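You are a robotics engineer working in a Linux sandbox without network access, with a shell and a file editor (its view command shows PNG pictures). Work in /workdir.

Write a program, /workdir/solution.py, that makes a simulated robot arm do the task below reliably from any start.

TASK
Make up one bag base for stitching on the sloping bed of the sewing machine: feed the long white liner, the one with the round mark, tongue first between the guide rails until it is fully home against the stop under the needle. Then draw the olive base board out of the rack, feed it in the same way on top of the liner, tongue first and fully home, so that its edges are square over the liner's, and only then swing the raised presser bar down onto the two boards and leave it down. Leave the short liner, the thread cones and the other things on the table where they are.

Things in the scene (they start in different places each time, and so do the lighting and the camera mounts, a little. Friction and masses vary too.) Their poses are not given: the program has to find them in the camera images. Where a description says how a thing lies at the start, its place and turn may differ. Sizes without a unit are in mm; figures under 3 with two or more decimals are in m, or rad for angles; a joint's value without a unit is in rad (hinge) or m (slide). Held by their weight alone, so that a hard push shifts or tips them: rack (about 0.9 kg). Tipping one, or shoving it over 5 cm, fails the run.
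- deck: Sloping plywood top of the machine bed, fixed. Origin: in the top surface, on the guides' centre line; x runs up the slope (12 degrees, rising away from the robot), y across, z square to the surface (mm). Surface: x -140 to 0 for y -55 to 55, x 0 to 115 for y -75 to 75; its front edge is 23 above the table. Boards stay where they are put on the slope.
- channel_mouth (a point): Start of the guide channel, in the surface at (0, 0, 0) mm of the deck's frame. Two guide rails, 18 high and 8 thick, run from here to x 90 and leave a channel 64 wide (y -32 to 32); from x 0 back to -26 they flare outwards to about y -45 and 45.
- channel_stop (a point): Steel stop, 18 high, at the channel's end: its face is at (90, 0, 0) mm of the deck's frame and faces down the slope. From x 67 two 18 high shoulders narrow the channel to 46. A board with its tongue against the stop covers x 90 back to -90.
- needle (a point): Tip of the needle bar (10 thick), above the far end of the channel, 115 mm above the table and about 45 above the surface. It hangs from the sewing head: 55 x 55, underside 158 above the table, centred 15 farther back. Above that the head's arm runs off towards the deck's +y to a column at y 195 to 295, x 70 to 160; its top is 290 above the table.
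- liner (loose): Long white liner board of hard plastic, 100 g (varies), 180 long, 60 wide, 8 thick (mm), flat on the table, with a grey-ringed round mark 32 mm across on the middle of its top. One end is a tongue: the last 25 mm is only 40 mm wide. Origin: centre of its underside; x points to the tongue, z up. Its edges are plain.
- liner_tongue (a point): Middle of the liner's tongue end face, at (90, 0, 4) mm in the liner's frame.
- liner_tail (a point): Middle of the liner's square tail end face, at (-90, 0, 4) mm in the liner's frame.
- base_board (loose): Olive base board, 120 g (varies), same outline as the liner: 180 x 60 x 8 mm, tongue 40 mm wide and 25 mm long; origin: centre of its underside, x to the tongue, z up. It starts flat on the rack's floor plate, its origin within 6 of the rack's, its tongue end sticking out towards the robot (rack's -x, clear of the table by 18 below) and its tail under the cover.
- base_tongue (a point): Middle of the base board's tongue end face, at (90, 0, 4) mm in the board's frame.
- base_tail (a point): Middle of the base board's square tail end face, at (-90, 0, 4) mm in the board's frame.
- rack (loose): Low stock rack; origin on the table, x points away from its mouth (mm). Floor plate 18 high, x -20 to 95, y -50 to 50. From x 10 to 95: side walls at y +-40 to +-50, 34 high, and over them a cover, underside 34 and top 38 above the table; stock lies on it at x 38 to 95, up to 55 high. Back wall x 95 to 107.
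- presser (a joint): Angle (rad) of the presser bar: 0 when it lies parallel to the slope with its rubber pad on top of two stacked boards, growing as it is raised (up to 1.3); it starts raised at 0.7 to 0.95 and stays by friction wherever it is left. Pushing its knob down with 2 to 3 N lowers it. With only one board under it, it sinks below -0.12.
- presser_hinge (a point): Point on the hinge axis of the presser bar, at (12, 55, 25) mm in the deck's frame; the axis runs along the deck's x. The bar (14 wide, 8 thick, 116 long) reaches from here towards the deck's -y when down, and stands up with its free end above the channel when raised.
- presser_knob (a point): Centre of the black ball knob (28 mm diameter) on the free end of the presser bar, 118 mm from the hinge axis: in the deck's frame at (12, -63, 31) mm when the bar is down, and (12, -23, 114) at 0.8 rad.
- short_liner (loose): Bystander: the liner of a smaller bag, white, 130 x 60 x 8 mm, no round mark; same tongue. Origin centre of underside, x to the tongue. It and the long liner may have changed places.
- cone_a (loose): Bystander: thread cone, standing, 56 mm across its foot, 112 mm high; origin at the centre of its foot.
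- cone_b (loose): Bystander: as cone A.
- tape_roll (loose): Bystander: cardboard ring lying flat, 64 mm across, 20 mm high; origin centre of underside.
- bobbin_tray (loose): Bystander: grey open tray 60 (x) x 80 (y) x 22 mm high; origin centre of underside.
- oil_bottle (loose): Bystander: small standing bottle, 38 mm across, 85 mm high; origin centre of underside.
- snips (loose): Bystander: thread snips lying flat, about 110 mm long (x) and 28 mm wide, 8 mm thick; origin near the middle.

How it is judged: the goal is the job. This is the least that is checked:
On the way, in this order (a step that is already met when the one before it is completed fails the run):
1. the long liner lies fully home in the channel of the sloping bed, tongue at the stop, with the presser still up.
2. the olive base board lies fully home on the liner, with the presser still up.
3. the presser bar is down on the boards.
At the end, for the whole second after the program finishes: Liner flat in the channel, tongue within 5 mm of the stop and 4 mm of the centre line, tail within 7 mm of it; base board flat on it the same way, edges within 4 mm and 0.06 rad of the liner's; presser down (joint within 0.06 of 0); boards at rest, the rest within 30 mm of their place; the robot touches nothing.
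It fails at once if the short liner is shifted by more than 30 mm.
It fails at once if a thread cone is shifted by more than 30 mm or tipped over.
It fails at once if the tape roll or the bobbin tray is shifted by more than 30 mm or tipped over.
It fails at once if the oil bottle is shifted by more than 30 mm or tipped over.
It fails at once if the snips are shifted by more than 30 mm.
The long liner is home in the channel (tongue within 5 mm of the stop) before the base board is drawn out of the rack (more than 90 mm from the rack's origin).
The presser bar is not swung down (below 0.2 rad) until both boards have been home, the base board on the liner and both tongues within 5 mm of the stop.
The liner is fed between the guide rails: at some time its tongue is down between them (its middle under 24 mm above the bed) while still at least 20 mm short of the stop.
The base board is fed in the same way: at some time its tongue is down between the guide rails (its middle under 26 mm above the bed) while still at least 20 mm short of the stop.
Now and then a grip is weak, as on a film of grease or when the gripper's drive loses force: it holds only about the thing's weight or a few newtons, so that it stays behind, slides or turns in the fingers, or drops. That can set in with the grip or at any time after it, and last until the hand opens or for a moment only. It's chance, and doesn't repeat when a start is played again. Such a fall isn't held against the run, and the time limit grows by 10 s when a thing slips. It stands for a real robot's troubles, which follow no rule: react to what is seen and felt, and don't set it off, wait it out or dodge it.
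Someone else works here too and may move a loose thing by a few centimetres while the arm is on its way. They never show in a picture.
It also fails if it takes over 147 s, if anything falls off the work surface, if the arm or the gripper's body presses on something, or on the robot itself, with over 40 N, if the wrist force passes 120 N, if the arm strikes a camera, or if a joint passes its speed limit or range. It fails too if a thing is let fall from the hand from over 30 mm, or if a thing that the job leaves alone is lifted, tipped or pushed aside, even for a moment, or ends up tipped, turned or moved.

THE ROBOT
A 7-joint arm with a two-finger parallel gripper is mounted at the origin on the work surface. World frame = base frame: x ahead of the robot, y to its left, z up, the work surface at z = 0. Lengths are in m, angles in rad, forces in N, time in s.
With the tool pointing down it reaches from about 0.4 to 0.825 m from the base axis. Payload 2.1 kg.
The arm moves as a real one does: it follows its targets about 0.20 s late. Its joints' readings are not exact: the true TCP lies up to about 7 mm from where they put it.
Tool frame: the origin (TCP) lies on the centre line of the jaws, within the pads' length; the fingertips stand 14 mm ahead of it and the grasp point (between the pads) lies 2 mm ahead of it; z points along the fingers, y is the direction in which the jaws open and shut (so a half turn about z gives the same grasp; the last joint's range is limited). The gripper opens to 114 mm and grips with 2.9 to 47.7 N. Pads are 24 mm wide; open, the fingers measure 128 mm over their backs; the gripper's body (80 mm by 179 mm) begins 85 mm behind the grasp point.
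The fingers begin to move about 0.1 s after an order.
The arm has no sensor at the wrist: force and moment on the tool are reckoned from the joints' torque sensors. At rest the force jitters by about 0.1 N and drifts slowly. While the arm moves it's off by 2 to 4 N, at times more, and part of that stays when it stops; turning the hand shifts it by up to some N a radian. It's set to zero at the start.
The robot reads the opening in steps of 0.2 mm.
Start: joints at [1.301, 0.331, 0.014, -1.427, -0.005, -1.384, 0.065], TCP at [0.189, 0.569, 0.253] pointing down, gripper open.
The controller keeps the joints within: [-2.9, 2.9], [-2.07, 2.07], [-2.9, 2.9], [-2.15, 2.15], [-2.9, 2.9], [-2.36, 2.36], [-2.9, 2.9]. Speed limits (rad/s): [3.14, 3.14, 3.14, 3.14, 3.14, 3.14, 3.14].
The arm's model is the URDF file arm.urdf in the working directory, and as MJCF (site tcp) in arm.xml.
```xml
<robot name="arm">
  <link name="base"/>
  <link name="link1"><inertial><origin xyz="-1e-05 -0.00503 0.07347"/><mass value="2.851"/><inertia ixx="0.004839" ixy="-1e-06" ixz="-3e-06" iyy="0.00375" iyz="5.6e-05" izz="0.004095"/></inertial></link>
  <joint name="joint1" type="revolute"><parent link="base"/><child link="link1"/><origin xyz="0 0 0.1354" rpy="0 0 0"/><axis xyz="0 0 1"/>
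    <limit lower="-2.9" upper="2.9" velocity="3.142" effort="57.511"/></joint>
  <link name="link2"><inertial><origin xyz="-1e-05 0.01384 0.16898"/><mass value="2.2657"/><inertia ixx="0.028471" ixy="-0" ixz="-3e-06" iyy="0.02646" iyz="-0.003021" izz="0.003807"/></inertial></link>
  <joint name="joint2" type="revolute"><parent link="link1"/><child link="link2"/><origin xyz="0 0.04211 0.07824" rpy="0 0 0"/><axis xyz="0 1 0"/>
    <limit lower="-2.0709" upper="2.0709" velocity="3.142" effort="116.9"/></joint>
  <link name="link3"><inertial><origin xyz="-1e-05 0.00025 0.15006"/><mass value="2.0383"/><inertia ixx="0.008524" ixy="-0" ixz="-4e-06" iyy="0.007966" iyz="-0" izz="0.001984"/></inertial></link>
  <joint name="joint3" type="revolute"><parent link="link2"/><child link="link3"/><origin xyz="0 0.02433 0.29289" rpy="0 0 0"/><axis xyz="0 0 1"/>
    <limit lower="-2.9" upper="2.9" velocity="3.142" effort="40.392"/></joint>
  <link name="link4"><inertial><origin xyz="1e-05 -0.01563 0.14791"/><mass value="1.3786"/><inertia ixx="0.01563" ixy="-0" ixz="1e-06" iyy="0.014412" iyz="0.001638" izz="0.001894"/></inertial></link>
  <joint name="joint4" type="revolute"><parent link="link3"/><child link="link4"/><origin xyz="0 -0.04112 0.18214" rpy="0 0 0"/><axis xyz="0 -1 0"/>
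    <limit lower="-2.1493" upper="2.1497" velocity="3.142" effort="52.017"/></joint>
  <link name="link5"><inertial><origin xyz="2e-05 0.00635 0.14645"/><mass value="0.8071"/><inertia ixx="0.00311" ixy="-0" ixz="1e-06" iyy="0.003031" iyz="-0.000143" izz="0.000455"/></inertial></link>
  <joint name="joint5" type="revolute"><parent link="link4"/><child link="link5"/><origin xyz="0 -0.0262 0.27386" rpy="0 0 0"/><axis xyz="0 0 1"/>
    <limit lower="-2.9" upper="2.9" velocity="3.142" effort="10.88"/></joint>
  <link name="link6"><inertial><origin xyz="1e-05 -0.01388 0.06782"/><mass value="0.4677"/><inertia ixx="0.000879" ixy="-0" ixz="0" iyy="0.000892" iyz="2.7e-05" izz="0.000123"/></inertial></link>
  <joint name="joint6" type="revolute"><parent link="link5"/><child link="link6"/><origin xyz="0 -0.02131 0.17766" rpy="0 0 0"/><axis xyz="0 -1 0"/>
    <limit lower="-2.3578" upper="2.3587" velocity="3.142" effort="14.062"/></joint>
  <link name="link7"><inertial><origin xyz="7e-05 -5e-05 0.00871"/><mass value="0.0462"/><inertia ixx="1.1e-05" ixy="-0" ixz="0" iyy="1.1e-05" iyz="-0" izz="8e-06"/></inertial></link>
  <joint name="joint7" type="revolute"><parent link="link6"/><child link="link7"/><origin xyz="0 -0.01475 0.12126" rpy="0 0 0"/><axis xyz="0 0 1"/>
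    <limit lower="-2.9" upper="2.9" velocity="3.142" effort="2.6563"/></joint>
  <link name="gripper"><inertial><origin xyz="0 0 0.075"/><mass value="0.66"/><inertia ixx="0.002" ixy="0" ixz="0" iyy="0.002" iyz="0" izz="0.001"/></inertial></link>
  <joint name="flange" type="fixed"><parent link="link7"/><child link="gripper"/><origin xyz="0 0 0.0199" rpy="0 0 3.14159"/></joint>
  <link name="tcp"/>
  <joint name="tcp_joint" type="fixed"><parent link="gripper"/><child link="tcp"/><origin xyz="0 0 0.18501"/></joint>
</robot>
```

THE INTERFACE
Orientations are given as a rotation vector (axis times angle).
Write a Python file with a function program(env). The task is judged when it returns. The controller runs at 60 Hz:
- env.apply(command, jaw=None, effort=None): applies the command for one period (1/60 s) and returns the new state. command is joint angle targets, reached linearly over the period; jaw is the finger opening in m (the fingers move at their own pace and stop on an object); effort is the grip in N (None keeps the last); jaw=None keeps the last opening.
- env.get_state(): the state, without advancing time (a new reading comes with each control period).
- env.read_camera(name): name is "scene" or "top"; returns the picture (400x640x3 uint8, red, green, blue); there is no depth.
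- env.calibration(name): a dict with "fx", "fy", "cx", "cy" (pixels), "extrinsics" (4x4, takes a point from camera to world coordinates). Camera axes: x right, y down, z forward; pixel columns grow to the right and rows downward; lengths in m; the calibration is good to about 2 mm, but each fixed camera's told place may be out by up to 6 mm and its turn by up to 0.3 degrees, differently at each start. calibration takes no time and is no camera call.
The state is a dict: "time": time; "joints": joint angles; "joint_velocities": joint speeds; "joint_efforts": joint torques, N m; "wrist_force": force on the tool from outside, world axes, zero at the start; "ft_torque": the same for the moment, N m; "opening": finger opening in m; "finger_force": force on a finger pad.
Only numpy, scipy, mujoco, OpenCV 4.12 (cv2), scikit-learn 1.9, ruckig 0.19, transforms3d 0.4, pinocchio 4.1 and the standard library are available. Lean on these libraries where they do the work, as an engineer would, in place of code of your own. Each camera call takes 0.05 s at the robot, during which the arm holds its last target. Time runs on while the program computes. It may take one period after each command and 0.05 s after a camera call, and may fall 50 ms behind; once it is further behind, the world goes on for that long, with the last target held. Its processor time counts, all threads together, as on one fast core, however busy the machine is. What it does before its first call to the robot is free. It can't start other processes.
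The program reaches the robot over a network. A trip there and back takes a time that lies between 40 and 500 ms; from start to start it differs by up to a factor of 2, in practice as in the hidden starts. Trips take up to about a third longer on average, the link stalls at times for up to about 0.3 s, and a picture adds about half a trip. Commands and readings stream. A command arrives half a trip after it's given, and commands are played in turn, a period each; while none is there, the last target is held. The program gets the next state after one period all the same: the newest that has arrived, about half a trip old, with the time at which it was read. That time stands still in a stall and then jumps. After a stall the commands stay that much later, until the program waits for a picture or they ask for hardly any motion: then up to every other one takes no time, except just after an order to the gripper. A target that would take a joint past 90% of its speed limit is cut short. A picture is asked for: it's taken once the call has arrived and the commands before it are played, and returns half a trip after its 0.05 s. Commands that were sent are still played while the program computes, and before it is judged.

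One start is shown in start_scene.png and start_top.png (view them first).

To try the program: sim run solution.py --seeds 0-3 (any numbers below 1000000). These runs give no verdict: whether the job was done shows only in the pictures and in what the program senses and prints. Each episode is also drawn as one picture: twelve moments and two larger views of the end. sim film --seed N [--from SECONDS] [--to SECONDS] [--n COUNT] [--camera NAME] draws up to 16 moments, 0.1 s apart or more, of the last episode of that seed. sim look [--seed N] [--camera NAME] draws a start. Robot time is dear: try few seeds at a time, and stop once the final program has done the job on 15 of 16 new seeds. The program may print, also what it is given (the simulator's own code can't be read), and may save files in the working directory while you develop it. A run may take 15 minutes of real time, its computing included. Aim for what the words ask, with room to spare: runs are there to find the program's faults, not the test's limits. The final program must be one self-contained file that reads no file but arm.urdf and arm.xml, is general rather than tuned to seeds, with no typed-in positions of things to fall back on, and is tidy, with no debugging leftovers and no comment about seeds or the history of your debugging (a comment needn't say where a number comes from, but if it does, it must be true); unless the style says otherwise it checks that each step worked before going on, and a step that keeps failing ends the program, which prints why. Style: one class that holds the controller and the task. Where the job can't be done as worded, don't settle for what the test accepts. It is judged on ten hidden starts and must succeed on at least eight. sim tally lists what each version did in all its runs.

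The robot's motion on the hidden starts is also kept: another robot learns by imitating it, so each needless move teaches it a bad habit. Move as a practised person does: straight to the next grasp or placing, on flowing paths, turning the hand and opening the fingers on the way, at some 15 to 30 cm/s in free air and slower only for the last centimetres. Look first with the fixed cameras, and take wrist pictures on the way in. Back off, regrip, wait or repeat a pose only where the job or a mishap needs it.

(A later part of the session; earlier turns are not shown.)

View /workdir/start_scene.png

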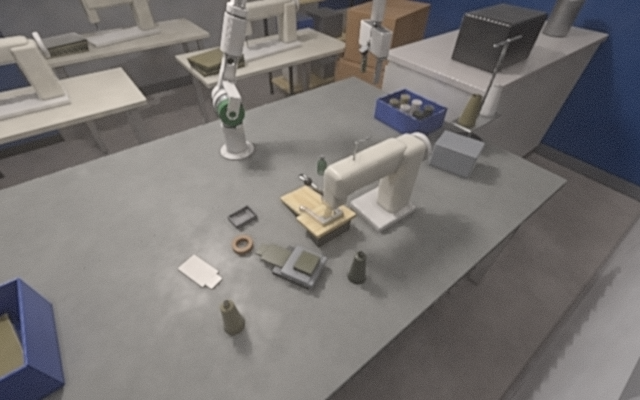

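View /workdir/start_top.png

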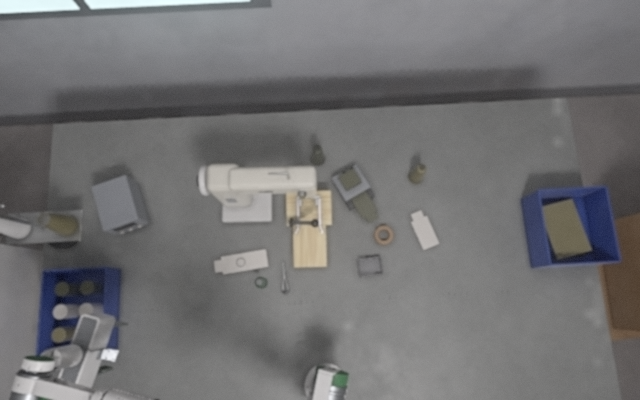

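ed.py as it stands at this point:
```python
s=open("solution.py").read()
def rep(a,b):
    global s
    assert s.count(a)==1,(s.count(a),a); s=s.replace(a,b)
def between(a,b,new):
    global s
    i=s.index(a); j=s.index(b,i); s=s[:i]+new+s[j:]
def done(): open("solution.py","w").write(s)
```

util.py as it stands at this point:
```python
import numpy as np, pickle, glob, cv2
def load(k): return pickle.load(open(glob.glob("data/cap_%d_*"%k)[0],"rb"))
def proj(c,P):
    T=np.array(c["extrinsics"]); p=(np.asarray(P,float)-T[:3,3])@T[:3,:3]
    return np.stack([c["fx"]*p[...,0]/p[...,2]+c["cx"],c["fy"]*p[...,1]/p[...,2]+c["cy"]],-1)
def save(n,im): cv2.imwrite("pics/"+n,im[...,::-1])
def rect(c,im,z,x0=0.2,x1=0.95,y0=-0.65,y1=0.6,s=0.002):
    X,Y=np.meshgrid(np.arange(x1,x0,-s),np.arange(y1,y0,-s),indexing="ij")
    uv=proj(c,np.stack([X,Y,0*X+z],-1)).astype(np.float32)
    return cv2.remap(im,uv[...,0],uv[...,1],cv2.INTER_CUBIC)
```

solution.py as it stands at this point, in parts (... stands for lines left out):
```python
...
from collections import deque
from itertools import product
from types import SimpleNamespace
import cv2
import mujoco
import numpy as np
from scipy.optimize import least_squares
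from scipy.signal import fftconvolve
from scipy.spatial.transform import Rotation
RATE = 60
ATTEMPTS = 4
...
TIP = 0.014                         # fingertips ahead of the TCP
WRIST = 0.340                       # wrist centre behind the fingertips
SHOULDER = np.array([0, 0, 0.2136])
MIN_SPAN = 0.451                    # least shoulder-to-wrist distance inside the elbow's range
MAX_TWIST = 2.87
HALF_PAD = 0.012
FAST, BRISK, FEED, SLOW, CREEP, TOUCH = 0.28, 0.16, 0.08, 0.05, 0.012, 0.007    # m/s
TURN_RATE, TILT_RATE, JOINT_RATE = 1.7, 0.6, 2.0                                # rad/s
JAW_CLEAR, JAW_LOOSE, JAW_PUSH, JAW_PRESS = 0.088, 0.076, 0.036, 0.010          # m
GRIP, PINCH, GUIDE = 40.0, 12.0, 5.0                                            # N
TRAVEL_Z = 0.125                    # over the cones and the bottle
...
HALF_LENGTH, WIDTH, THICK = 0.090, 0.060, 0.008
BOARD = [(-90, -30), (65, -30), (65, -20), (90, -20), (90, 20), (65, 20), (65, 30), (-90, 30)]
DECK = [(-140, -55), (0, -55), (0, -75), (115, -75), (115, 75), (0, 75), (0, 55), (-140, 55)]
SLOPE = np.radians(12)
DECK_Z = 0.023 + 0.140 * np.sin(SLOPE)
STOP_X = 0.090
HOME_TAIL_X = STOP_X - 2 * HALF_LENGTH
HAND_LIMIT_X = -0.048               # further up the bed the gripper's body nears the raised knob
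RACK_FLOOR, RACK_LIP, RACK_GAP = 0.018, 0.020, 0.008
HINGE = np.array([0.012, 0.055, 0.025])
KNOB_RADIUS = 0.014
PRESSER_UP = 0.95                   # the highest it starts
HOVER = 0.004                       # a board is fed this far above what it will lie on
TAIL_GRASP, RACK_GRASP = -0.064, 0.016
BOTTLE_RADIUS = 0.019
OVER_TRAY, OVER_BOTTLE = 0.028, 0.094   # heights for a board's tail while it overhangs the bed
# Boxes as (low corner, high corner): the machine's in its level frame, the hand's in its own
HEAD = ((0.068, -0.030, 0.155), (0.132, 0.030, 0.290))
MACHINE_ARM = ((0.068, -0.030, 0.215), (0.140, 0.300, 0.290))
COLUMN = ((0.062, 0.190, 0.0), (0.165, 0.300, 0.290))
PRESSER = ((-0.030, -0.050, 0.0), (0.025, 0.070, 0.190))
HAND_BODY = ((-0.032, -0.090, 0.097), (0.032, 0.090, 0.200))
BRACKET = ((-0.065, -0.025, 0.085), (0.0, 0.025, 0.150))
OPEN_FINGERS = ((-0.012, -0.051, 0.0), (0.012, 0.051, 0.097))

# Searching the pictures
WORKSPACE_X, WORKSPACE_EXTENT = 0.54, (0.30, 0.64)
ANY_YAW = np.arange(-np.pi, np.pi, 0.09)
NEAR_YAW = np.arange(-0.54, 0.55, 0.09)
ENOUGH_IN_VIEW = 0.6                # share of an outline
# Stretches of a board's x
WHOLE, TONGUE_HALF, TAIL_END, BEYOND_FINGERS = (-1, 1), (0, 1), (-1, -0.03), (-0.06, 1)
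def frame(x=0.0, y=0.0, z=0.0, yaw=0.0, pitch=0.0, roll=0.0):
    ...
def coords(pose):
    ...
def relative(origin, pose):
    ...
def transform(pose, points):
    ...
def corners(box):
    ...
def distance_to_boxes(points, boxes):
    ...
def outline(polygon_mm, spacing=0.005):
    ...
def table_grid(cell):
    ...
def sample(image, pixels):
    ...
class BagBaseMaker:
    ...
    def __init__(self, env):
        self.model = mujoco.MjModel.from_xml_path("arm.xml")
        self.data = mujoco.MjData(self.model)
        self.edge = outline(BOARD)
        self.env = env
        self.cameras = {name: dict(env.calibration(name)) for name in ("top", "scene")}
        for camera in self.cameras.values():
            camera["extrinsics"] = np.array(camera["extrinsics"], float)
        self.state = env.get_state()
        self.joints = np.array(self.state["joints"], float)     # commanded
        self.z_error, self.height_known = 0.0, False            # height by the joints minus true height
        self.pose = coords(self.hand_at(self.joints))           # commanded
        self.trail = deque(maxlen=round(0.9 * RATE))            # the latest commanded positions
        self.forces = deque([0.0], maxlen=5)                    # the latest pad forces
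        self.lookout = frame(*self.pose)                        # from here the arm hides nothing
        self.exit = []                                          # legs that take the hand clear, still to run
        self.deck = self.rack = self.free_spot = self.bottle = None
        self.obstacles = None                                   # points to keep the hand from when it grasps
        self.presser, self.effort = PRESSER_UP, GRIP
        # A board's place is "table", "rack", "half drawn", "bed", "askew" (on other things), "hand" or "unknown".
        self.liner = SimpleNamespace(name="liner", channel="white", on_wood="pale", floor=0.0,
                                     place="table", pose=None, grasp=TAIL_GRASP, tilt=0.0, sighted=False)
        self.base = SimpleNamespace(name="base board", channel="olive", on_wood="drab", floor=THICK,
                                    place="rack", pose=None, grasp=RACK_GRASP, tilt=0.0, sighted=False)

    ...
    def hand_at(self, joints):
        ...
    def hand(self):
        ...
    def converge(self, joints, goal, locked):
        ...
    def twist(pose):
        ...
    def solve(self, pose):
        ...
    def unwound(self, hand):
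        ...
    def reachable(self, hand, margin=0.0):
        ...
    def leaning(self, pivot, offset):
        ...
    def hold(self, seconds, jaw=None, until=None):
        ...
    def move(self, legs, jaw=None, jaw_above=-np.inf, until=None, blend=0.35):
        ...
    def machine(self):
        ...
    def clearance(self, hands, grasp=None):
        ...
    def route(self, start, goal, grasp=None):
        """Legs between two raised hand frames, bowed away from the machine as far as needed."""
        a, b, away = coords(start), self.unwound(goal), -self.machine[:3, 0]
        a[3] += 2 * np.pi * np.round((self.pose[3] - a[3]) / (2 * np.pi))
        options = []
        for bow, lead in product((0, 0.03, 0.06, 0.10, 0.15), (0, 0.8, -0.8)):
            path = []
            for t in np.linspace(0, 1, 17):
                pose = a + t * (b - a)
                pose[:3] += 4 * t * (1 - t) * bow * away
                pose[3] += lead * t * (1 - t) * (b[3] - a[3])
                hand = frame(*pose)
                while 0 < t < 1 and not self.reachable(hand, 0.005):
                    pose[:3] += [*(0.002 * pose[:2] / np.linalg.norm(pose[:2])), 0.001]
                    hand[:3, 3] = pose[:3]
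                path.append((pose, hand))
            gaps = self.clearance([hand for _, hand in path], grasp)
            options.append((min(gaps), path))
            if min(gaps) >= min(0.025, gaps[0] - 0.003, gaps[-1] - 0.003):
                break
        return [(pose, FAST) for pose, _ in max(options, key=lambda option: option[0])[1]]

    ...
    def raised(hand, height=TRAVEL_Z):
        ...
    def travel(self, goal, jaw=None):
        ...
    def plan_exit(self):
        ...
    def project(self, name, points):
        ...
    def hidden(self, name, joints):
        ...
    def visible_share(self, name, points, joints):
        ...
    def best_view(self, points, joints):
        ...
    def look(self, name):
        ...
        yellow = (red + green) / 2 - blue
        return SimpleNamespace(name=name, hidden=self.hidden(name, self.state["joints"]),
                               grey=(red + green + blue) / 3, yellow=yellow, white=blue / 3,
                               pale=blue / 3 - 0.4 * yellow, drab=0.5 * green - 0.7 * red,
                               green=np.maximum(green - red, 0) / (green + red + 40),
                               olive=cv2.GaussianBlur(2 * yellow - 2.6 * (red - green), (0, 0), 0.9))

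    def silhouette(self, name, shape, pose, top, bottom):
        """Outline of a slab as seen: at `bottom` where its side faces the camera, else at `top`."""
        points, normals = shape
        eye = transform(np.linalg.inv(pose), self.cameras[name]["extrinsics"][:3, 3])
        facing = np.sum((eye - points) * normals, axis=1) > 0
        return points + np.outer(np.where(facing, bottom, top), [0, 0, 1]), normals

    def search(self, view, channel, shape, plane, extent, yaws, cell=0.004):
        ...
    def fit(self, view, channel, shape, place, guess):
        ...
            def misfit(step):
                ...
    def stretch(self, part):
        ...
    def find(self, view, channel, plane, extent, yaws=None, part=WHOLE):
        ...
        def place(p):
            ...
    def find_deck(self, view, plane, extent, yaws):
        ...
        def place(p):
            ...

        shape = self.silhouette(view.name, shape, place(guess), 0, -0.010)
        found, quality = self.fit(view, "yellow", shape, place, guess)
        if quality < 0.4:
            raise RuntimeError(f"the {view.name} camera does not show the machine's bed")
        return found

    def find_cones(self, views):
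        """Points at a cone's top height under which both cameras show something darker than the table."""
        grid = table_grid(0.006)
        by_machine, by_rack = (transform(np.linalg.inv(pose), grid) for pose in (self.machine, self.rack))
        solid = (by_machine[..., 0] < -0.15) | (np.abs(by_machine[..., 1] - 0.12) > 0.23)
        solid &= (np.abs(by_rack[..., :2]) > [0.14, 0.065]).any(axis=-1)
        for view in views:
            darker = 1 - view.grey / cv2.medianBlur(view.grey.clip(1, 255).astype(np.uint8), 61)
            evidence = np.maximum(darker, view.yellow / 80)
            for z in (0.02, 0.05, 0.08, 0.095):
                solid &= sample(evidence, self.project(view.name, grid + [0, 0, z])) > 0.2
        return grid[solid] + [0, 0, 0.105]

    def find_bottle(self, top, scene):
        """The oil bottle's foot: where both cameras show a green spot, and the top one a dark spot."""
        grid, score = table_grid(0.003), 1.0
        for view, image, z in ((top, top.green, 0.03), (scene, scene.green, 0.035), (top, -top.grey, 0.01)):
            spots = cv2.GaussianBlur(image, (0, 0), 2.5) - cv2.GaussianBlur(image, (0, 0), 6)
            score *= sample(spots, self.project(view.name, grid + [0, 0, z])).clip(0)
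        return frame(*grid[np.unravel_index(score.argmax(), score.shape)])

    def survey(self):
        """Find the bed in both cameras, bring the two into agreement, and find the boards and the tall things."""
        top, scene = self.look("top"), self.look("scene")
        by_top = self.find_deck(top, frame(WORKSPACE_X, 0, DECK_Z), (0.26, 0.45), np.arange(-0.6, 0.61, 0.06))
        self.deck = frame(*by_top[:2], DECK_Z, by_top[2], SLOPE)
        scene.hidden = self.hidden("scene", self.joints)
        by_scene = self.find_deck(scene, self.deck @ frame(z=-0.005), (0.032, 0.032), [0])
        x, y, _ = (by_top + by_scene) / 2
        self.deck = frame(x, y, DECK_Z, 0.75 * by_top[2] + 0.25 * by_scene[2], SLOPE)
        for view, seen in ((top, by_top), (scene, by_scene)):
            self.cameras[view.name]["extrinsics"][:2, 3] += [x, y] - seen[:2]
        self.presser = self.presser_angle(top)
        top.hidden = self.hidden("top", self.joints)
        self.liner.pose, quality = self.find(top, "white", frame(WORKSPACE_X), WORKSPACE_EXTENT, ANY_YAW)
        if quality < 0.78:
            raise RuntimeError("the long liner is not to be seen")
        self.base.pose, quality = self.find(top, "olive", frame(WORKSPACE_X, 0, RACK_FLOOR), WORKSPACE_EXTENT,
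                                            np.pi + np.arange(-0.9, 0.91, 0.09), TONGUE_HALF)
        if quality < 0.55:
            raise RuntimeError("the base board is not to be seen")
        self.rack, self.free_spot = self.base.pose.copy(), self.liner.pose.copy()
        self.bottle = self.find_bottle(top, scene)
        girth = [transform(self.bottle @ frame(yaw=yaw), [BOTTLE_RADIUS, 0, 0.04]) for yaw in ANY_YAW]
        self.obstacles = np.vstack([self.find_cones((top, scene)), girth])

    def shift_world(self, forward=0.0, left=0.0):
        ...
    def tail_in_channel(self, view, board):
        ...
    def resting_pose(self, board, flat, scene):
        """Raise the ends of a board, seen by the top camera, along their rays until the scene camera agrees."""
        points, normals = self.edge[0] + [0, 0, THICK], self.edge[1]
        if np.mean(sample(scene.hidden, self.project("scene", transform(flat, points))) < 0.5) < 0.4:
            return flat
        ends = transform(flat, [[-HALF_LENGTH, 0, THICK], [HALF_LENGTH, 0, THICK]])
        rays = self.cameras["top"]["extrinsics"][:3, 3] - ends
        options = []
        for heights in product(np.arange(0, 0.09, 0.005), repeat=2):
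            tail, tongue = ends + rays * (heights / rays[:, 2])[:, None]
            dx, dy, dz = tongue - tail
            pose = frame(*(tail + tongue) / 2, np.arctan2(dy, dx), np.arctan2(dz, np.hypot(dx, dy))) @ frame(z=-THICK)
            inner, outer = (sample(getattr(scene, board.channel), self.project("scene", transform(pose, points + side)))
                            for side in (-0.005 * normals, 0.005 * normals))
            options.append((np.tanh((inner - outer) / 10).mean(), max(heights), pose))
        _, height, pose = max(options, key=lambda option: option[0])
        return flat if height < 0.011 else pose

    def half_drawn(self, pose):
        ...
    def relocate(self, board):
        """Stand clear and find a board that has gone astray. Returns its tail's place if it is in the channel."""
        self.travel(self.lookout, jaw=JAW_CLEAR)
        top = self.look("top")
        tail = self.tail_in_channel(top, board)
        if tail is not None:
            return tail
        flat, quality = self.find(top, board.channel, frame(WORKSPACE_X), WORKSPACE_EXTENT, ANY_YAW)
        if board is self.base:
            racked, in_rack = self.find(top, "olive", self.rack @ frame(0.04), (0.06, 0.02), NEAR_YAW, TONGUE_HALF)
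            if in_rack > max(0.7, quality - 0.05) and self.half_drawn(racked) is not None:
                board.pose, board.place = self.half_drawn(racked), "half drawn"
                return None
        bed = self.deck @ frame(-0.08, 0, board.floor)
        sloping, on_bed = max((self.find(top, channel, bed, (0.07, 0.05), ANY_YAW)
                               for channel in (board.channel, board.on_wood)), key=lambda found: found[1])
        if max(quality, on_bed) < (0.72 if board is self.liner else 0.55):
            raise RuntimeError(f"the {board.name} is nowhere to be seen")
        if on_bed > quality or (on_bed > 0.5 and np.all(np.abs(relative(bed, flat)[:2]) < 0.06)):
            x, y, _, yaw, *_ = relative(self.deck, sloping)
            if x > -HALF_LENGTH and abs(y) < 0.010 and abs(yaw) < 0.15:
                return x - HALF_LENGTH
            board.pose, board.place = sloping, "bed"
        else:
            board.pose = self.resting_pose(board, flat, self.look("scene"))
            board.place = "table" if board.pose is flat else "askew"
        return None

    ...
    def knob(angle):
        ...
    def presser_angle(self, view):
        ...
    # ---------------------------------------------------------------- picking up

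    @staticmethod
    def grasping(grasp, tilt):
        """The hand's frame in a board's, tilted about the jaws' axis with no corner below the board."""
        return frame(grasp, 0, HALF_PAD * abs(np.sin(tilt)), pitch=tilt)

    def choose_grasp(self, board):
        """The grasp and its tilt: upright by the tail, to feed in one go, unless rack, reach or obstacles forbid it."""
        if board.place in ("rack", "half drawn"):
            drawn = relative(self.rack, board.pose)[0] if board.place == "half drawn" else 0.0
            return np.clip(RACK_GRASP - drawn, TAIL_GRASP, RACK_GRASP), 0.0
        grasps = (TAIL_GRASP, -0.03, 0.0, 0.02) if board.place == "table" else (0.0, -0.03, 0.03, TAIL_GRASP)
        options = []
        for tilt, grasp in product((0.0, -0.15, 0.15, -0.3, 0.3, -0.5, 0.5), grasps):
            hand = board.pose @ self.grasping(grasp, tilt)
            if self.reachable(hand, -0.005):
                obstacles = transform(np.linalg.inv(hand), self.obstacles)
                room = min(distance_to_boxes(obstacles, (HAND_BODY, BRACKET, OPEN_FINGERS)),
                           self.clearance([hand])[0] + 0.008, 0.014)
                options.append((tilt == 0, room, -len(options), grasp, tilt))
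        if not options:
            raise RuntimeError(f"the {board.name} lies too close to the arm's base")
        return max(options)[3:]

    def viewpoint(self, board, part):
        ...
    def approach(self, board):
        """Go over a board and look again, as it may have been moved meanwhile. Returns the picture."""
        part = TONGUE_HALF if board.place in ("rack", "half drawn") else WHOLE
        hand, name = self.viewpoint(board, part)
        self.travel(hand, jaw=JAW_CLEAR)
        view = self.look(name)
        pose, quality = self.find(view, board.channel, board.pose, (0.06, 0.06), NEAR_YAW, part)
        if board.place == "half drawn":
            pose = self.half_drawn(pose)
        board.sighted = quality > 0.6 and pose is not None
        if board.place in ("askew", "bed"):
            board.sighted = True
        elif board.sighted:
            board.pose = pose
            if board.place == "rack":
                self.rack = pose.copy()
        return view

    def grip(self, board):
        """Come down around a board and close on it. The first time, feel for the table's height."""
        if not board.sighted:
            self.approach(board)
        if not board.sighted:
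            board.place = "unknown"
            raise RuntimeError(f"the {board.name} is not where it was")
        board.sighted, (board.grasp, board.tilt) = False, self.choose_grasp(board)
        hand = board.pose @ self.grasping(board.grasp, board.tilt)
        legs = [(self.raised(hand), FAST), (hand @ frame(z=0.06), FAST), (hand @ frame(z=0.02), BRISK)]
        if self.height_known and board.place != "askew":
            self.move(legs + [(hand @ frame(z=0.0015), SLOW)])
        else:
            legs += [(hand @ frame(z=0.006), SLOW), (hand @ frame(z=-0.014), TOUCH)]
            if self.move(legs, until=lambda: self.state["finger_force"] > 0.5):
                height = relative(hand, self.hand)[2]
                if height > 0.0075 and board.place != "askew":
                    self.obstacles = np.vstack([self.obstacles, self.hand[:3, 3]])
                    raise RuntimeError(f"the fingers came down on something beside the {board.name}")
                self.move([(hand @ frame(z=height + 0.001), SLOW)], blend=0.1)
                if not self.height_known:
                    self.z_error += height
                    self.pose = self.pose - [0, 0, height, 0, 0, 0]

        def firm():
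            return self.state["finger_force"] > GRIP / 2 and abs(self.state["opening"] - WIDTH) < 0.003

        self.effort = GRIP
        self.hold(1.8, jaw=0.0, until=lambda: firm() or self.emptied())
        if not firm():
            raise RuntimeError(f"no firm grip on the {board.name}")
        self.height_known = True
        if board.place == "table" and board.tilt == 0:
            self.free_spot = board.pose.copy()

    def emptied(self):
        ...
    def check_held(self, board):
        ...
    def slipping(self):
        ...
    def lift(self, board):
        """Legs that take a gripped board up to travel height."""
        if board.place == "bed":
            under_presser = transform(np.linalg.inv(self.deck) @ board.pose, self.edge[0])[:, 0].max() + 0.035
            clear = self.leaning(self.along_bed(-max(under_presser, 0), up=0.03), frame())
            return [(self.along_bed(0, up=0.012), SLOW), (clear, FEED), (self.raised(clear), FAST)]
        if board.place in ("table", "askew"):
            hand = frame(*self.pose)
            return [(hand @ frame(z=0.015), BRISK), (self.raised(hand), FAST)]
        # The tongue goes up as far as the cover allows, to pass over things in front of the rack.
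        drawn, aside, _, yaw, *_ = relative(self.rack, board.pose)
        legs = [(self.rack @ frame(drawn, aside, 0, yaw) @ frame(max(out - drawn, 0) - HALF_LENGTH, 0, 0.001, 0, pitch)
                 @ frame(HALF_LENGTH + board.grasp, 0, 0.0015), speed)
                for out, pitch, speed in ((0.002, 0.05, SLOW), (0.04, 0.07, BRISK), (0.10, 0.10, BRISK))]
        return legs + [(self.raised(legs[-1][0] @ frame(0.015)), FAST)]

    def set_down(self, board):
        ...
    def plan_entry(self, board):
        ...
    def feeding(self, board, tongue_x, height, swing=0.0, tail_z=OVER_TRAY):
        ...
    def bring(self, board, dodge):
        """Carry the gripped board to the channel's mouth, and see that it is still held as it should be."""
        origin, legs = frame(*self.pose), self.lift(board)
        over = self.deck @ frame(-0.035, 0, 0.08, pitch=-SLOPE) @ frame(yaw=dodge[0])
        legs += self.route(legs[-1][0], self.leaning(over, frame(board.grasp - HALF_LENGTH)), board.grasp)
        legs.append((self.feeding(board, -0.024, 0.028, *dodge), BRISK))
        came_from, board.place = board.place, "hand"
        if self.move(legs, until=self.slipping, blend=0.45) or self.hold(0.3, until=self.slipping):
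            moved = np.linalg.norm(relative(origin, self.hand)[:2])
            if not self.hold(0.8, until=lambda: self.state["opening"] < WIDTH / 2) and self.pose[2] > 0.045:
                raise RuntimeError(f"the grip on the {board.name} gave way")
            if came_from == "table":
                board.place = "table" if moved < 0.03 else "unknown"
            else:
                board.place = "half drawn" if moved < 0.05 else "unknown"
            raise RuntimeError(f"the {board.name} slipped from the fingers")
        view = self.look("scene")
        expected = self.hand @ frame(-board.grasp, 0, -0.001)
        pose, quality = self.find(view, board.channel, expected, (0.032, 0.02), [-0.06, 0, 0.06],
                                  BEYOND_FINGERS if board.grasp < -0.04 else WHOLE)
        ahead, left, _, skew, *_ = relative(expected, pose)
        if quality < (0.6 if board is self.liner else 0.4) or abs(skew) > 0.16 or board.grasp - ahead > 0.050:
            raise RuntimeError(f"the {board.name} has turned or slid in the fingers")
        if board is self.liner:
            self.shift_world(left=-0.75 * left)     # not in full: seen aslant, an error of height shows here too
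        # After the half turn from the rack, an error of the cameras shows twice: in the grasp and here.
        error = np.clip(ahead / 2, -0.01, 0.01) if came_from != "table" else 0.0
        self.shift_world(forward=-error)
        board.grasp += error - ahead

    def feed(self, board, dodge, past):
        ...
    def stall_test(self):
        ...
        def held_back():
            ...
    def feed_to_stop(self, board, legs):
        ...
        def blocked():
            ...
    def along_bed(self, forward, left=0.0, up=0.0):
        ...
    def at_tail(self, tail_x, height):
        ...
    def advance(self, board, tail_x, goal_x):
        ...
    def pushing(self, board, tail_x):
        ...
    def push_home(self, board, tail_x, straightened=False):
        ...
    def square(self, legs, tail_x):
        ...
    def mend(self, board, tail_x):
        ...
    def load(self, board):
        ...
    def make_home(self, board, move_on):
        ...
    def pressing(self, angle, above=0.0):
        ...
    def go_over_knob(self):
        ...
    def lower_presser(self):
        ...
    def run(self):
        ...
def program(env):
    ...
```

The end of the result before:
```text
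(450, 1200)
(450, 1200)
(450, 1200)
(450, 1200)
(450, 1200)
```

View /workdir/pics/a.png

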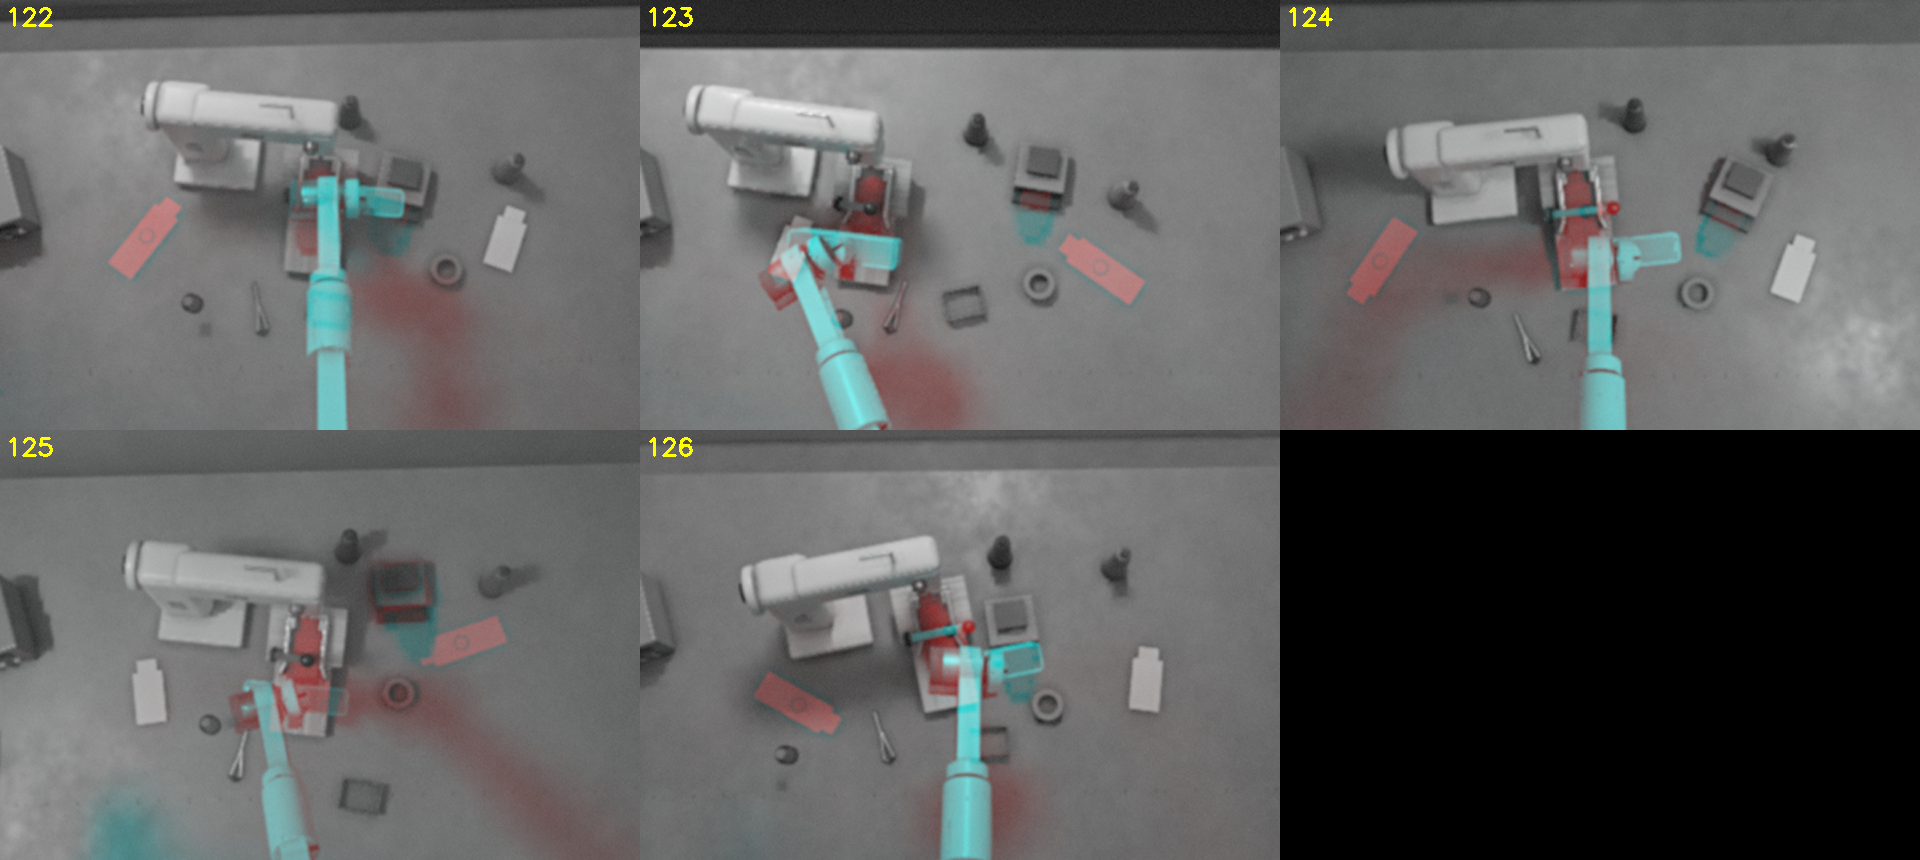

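```bash
cd /workdir && sim film --seed 125 --from 9.5 --to 12.5 --n 12 --camera scene; sim film --seed 125 --from 0 --to 5.0 --n 2 --camera top; python - <<'E'
import cv2,glob,os,numpy as np
F=sorted(glob.glob("pics/part_*_125.png"),key=os.path.getmtime); im=cv2.imread(F[-2]); tp=cv2.imread(F[-1])
h,w=225,300
t=[cv2.resize(im[r*h+95:r*h+195,c*w+60:c*w+180],None,fx=3.5,fy=3.5,interpolation=cv2.INTER_CUBIC) for r in range(3) for c in range(4)]
t+=[cv2.resize(tp[160:285,x+290:x+440],(420,350),interpolation=cv2.INTER_CUBIC) for x in (0,600)]; t+=[0*t[0]]*2
cv2.imwrite("pics/a.png",np.vstack([np.hstack(t[i:i+4]) for i in (0,4,8,12)]))
E
```

View /workdir/pics/a.png

```text
picture: /workdir/pics/part_13_125.png
picture: /workdir/pics/part_14_125.png
```

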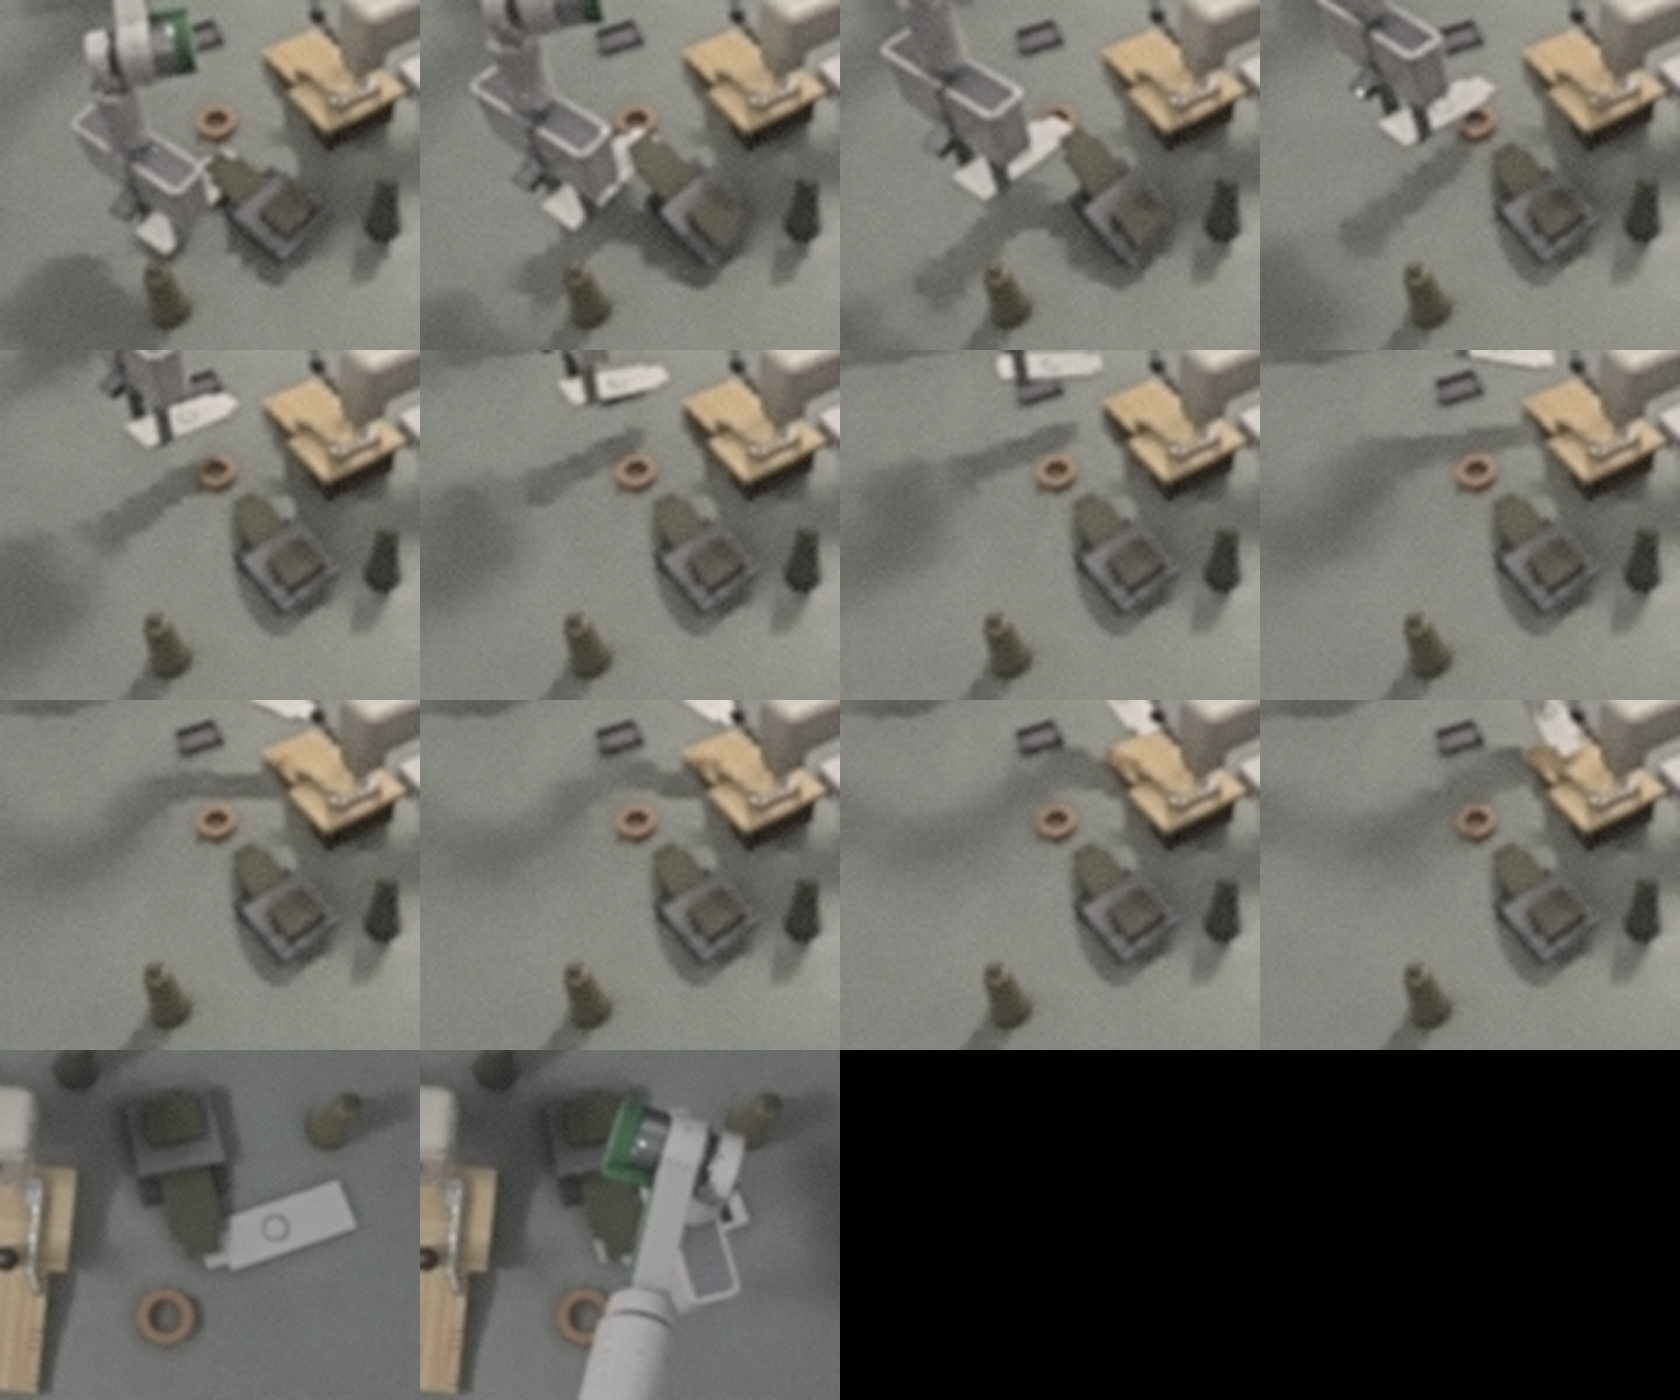

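```bash
cd /workdir && cp solution.py v31.py && cat > e1.py <<'E'
from ed import *
rep('''        self.obstacles = None                                   # points to keep the hand from when it grasps
''','''        self.obstacles = None                                   # points to keep the hand from when it grasps
        self.clutter = None                                     # points of the table that are not bare
''')
rep('''    def silhouette(self''','''    def masked(self, view, pose):
        """The same picture with a board at this pose counted as hiding what is behind it."""
        box = corners(((-HALF_LENGTH, -WIDTH / 2, 0), (HALF_LENGTH, WIDTH / 2, THICK)))
        hull = cv2.convexHull(np.rint(self.project(view.name, transform(pose, box))).astype(np.int32))
        return SimpleNamespace(**{**vars(view), "hidden": cv2.fillConvexPoly(view.hidden.copy(), hull, 1)})

    def silhouette(self''')
between("    def find_cones(","    def find_bottle(",'''    def find_liner(self, top):
        """The long liner, which may reach under the racked base board. A poor first match may be the short one."""
        top, matches = self.masked(top, self.base.pose), []
        for _ in range(2):
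            matches.append(self.find(top, "white", frame(WORKSPACE_X), WORKSPACE_EXTENT, ANY_YAW))
            if matches[-1][1] > 0.9:
                break
            top = self.masked(top, matches[-1][0])
        return max(matches, key=lambda match: match[1])

    def covered(self, view, points):
        """Which of the points the picture shows darker or yellower than the bare table."""
        darker = 1 - view.grey / cv2.medianBlur(view.grey.clip(1, 255).astype(np.uint8), 61)
        return sample(np.maximum(darker, view.yellow / 80), self.project(view.name, points)) > 0.2

    def find_cones(self, views):
        """Points at a cone's top height under which both cameras show something all the way up."""
        grid = table_grid(0.006)
        by_machine, by_rack = (transform(np.linalg.inv(pose), grid) for pose in (self.machine, self.rack))
        solid = (by_machine[..., 0] < -0.15) | (np.abs(by_machine[..., 1] - 0.12) > 0.23)
        solid &= (np.abs(by_rack[..., :2]) > [0.14, 0.065]).any(axis=-1)
        columns = np.stack([grid + [0, 0, z] for z in (0.02, 0.05, 0.08, 0.095)], axis=2)
        for view in views:
            solid &= self.covered(view, columns).all(axis=2)
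        return grid[solid] + [0, 0, 0.105]

''')
rep('''        self.liner.pose, quality = self.find(top, "white", frame(WORKSPACE_X), WORKSPACE_EXTENT, ANY_YAW)
        if quality < 0.78:
            raise RuntimeError("the long liner is not to be seen")
''','')
rep('''            raise RuntimeError("the base board is not to be seen")
''','''            raise RuntimeError("the base board is not to be seen")
        self.liner.pose, quality = self.find_liner(top)
        if quality < 0.78:
            raise RuntimeError("the long liner is not to be seen")
''')
rep('''girth])
''','''girth])
        table = table_grid(0.006)
        self.clutter = table[self.covered(top, table + [0, 0, 0.01])]
''')
rep("and find the boards and the tall things.","and find the boards and what is in the way.")
rep('''        flat, quality = self.find(top, board.channel, frame(WORKSPACE_X), WORKSPACE_EXTENT, ANY_YAW)
        if board is self.base:
''','''        if board is self.liner:
            flat, quality = self.find_liner(top)
        else:
            flat, quality = self.find(top, "olive", frame(WORKSPACE_X), WORKSPACE_EXTENT, ANY_YAW)
''')
rep('''        pose, quality = self.find(view, board.channel, board.pose, (0.06, 0.06), NEAR_YAW, part)
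''','''        pose, quality = self.find(self.masked(view, self.base.pose) if board is self.liner else view,
                                  board.channel, board.pose, (0.06, 0.06), NEAR_YAW, part)
''')
rep('''    def choose_grasp(self, board):''','''    def overhangs(self, board):
        """Points on the edges of what a board on the table may lie under: the bed, and the racked base board."""
        if board.place != "table":
            return np.empty((0, 3))
        bed = transform(self.deck, outline(DECK)[0])
        return np.vstack([bed, transform(self.base.pose, self.edge[0])]) if board is self.liner else bed

    def uncovered(self, board):
        """The nearest pose on bare table to which a board can be slid so that nothing overhangs it."""
        edges, clutter = (transform(np.linalg.inv(board.pose), points)[:, :2]
                          for points in (self.overhangs(board), self.clutter))

        def count_within(points, margin):
            return np.all(np.abs(points) < [HALF_LENGTH + margin, WIDTH / 2 + margin], axis=1).sum()

        options = []
        for angle in np.arange(16) * np.pi / 8:
            for length in np.arange(0, 0.16, 0.005):
                slide = length * np.array([np.cos(angle), np.sin(angle)])
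                if not count_within(edges - slide, 0.012):
                    pose = board.pose @ frame(*slide)
                    if length == 0 or self.reachable(pose @ frame(board.grasp), -0.005):
                        options.append((length + 0.002 * count_within(clutter - slide, 0.008), pose))
                    break
        return min(options, key=lambda option: option[0])[1] if options else board.pose.copy()

    def choose_grasp(self, board):''')
rep('''        options = []
        for tilt, grasp in''','''        options, obstacles = [], np.vstack([self.obstacles, self.overhangs(board)])
        for tilt, grasp in''')
rep('''                obstacles = transform(np.linalg.inv(hand), self.obstacles)
                room = min(distance_to_boxes(obstacles, (HAND_BODY, BRACKET, OPEN_FINGERS)),
''','''                room = min(distance_to_boxes(transform(np.linalg.inv(hand), obstacles), WHOLE_HAND),
''')
rep('''OPEN_FINGERS = ((-0.012, -0.051, 0.0), (0.012, 0.051, 0.097))
''','''OPEN_FINGERS = ((-0.012, -0.051, 0.0), (0.012, 0.051, 0.097))
WHOLE_HAND = HAND_BODY, BRACKET, OPEN_FINGERS
''')
rep("            self.free_spot = board.pose.copy()\n\n    def emptied","            self.free_spot = self.uncovered(board)\n\n    def emptied")
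rep('''            hand = frame(*self.pose)
            return [(hand @ frame(z=0.015), BRISK), (self.raised(hand), FAST)]
''','''            hand, legs = frame(*self.pose), []
            slide = self.free_spot[:3, 3] - board.pose[:3, 3]
            if board.place == "table" and board.tilt == 0 and slide.any():
                hand = frame(*slide) @ hand @ frame(z=0.002)
                legs = [(hand, FEED)]
            return legs + [(hand @ frame(z=0.015), BRISK), (self.raised(hand), FAST)]
''')
rep("Legs that take a gripped board up to travel height.","Legs that take a gripped board out from under what covers it, and up to travel height.")
done()
E
python e1.py; awk 'length>120{print FILENAME": "FNR": "length}' solution.py; python mock.py | grep -i "crash\|error\| 0 t" | cut -c1-120
cat > o2.py <<'E'
from util import *
import solution as S, v31, time
class E:
    def __init__(s,d): s.d=d
    def calibration(s,n): return s.d[n+"_cal"]
    def get_state(s): return s.d["state"]
    def read_camera(s,n): return s.d[n][0]
ims=[]; rng=np.random.default_rng(1)
for k in range(12):
    d=load(k); m=S.BagBaseMaker(E(d)); t=time.process_time(); m.survey(); t=time.process_time()-t; o=v31.BagBaseMaker(E(d)); o.survey()
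    m.liner.grasp,_=m.choose_grasp(m.liner); t2=time.process_time(); u=m.uncovered(m.liner); t2=time.process_time()-t2
    print(k,"%.2f %.3f"%(t,t2),np.abs(m.liner.pose-o.liner.pose).max().round(4),len(m.obstacles),len(o.obstacles),m.liner.grasp,o.choose_grasp(o.liner),S.relative(m.liner.pose,u)[:2].round(3))
    yaw=np.pi/2+rng.uniform(-.7,.7); end=S.transform(m.base.pose,[rng.uniform(.045,.095),rng.uniform(-.01,.03),0]); m.liner.pose=S.frame(*end[:2],0,yaw)@S.frame(-.09)@S.frame(yaw=np.pi*(k%2))
    m.liner.grasp,_=m.choose_grasp(m.liner); u=m.uncovered(m.liner)
    im=cv2.resize(d["top"][0],None,fx=2.5,fy=2.5)
    for p in m.project("top",m.clutter): cv2.circle(im,tuple((p*2.5).astype(int)),0,(0,255,255),-1)
    for P,c in ((m.liner.pose,(255,0,0)),(u,(0,255,0))):
        for p in m.project("top",S.transform(P,m.edge[0])): cv2.circle(im,tuple((p*2.5).astype(int)),1,c,-1)
    for p in m.project("top",S.transform(m.liner.pose,[[m.liner.grasp,y,0] for y in(-.047,.047)])): cv2.circle(im,tuple((p*2.5).astype(int)),5,(255,255,0),-1)
    c=(m.project("top",m.base.pose[:3,3]+[-.05,-.04,0])*2.5).astype(int); ims.append(im[c[1]-170:c[1]+170,c[0]-220:c[0]+220])
save("a.png",np.vstack([np.hstack(ims[i:i+4]) for i in (0,4,8)]))
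E
python o2.py
```

View /workdir/pics/a.png

```text
nom 0 t35 v1.67 q4 2.137 q7 2.76 head 34  Both boards are home and the presser is down. 
jam 0 t38 v1.67 q4 2.139 q7 2.76 head 34  The liner has caught on a shoulder of the channel: straightening it. Both boar
mend 0 t58 v1.67 q4 2.139 q7 2.76 head 37  The liner is not home yet. The base board is not home yet. The presser is not
weakL 0 t45 v1.72 q4 2.137 q7 2.76 head 7  Trying again: the grip on the liner gave way. Both boards are home and the pr
weakB 0 t47 v1.67 q4 2.137 q7 2.76 head 14  Trying again: the grip on the base board gave way. Both boards are home and 
dropL 0 t42 v1.67 q4 2.137 q7 2.76 head 34  Trying again: the liner slipped from the fingers. Both boards are home and t
dropB 0 t59 v1.67 q4 2.137 q7 2.78 head 6  Trying again: the base board slipped from the fingers. Both boards are home a
bed 0 t94 v1.69 q4 2.137 q7 2.76 head 11  The liner is not home yet. The base board is not home yet. Both boards are hom
0 0.36 0.004 0.0 209 209 -0.064 (-0.064, 0.0) [0. 0.]
1 0.35 0.004 0.0 149 149 -0.064 (-0.064, 0.0) [ 0. -0.]
2 0.32 0.004 0.0 168 168 -0.064 (-0.064, 0.0) [0. 0.]
3 0.34 0.005 0.0 159 159 -0.064 (-0.064, 0.0) [0. 0.]
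4 0.32 0.004 0.0 129 129 -0.064 (-0.064, 0.0) [-0.  0.]
5 0.33 0.004 0.0 166 166 -0.064 (-0.064, 0.0) [-0.  0.]
6 0.34 0.004 0.0 114 114 -0.064 (-0.064, 0.0) [0. 0.]
7 0.34 0.004 0.0 120 120 -0.064 (-0.064, 0.0) [ 0. -0.]
8 0.33 0.004 0.0 132 132 -0.064 (-0.064, 0.0) [-0.  0.]
9 0.33 0.004 0.0 213 213 -0.064 (-0.064, 0.0) [0. 0.]
10 0.32 0.004 0.0 139 139 -0.064 (-0.064, 0.0) [0. 0.]
11 0.33 0.003 0.0 124 124 -0.064 (-0.064, 0.0) [0. 0.]
```

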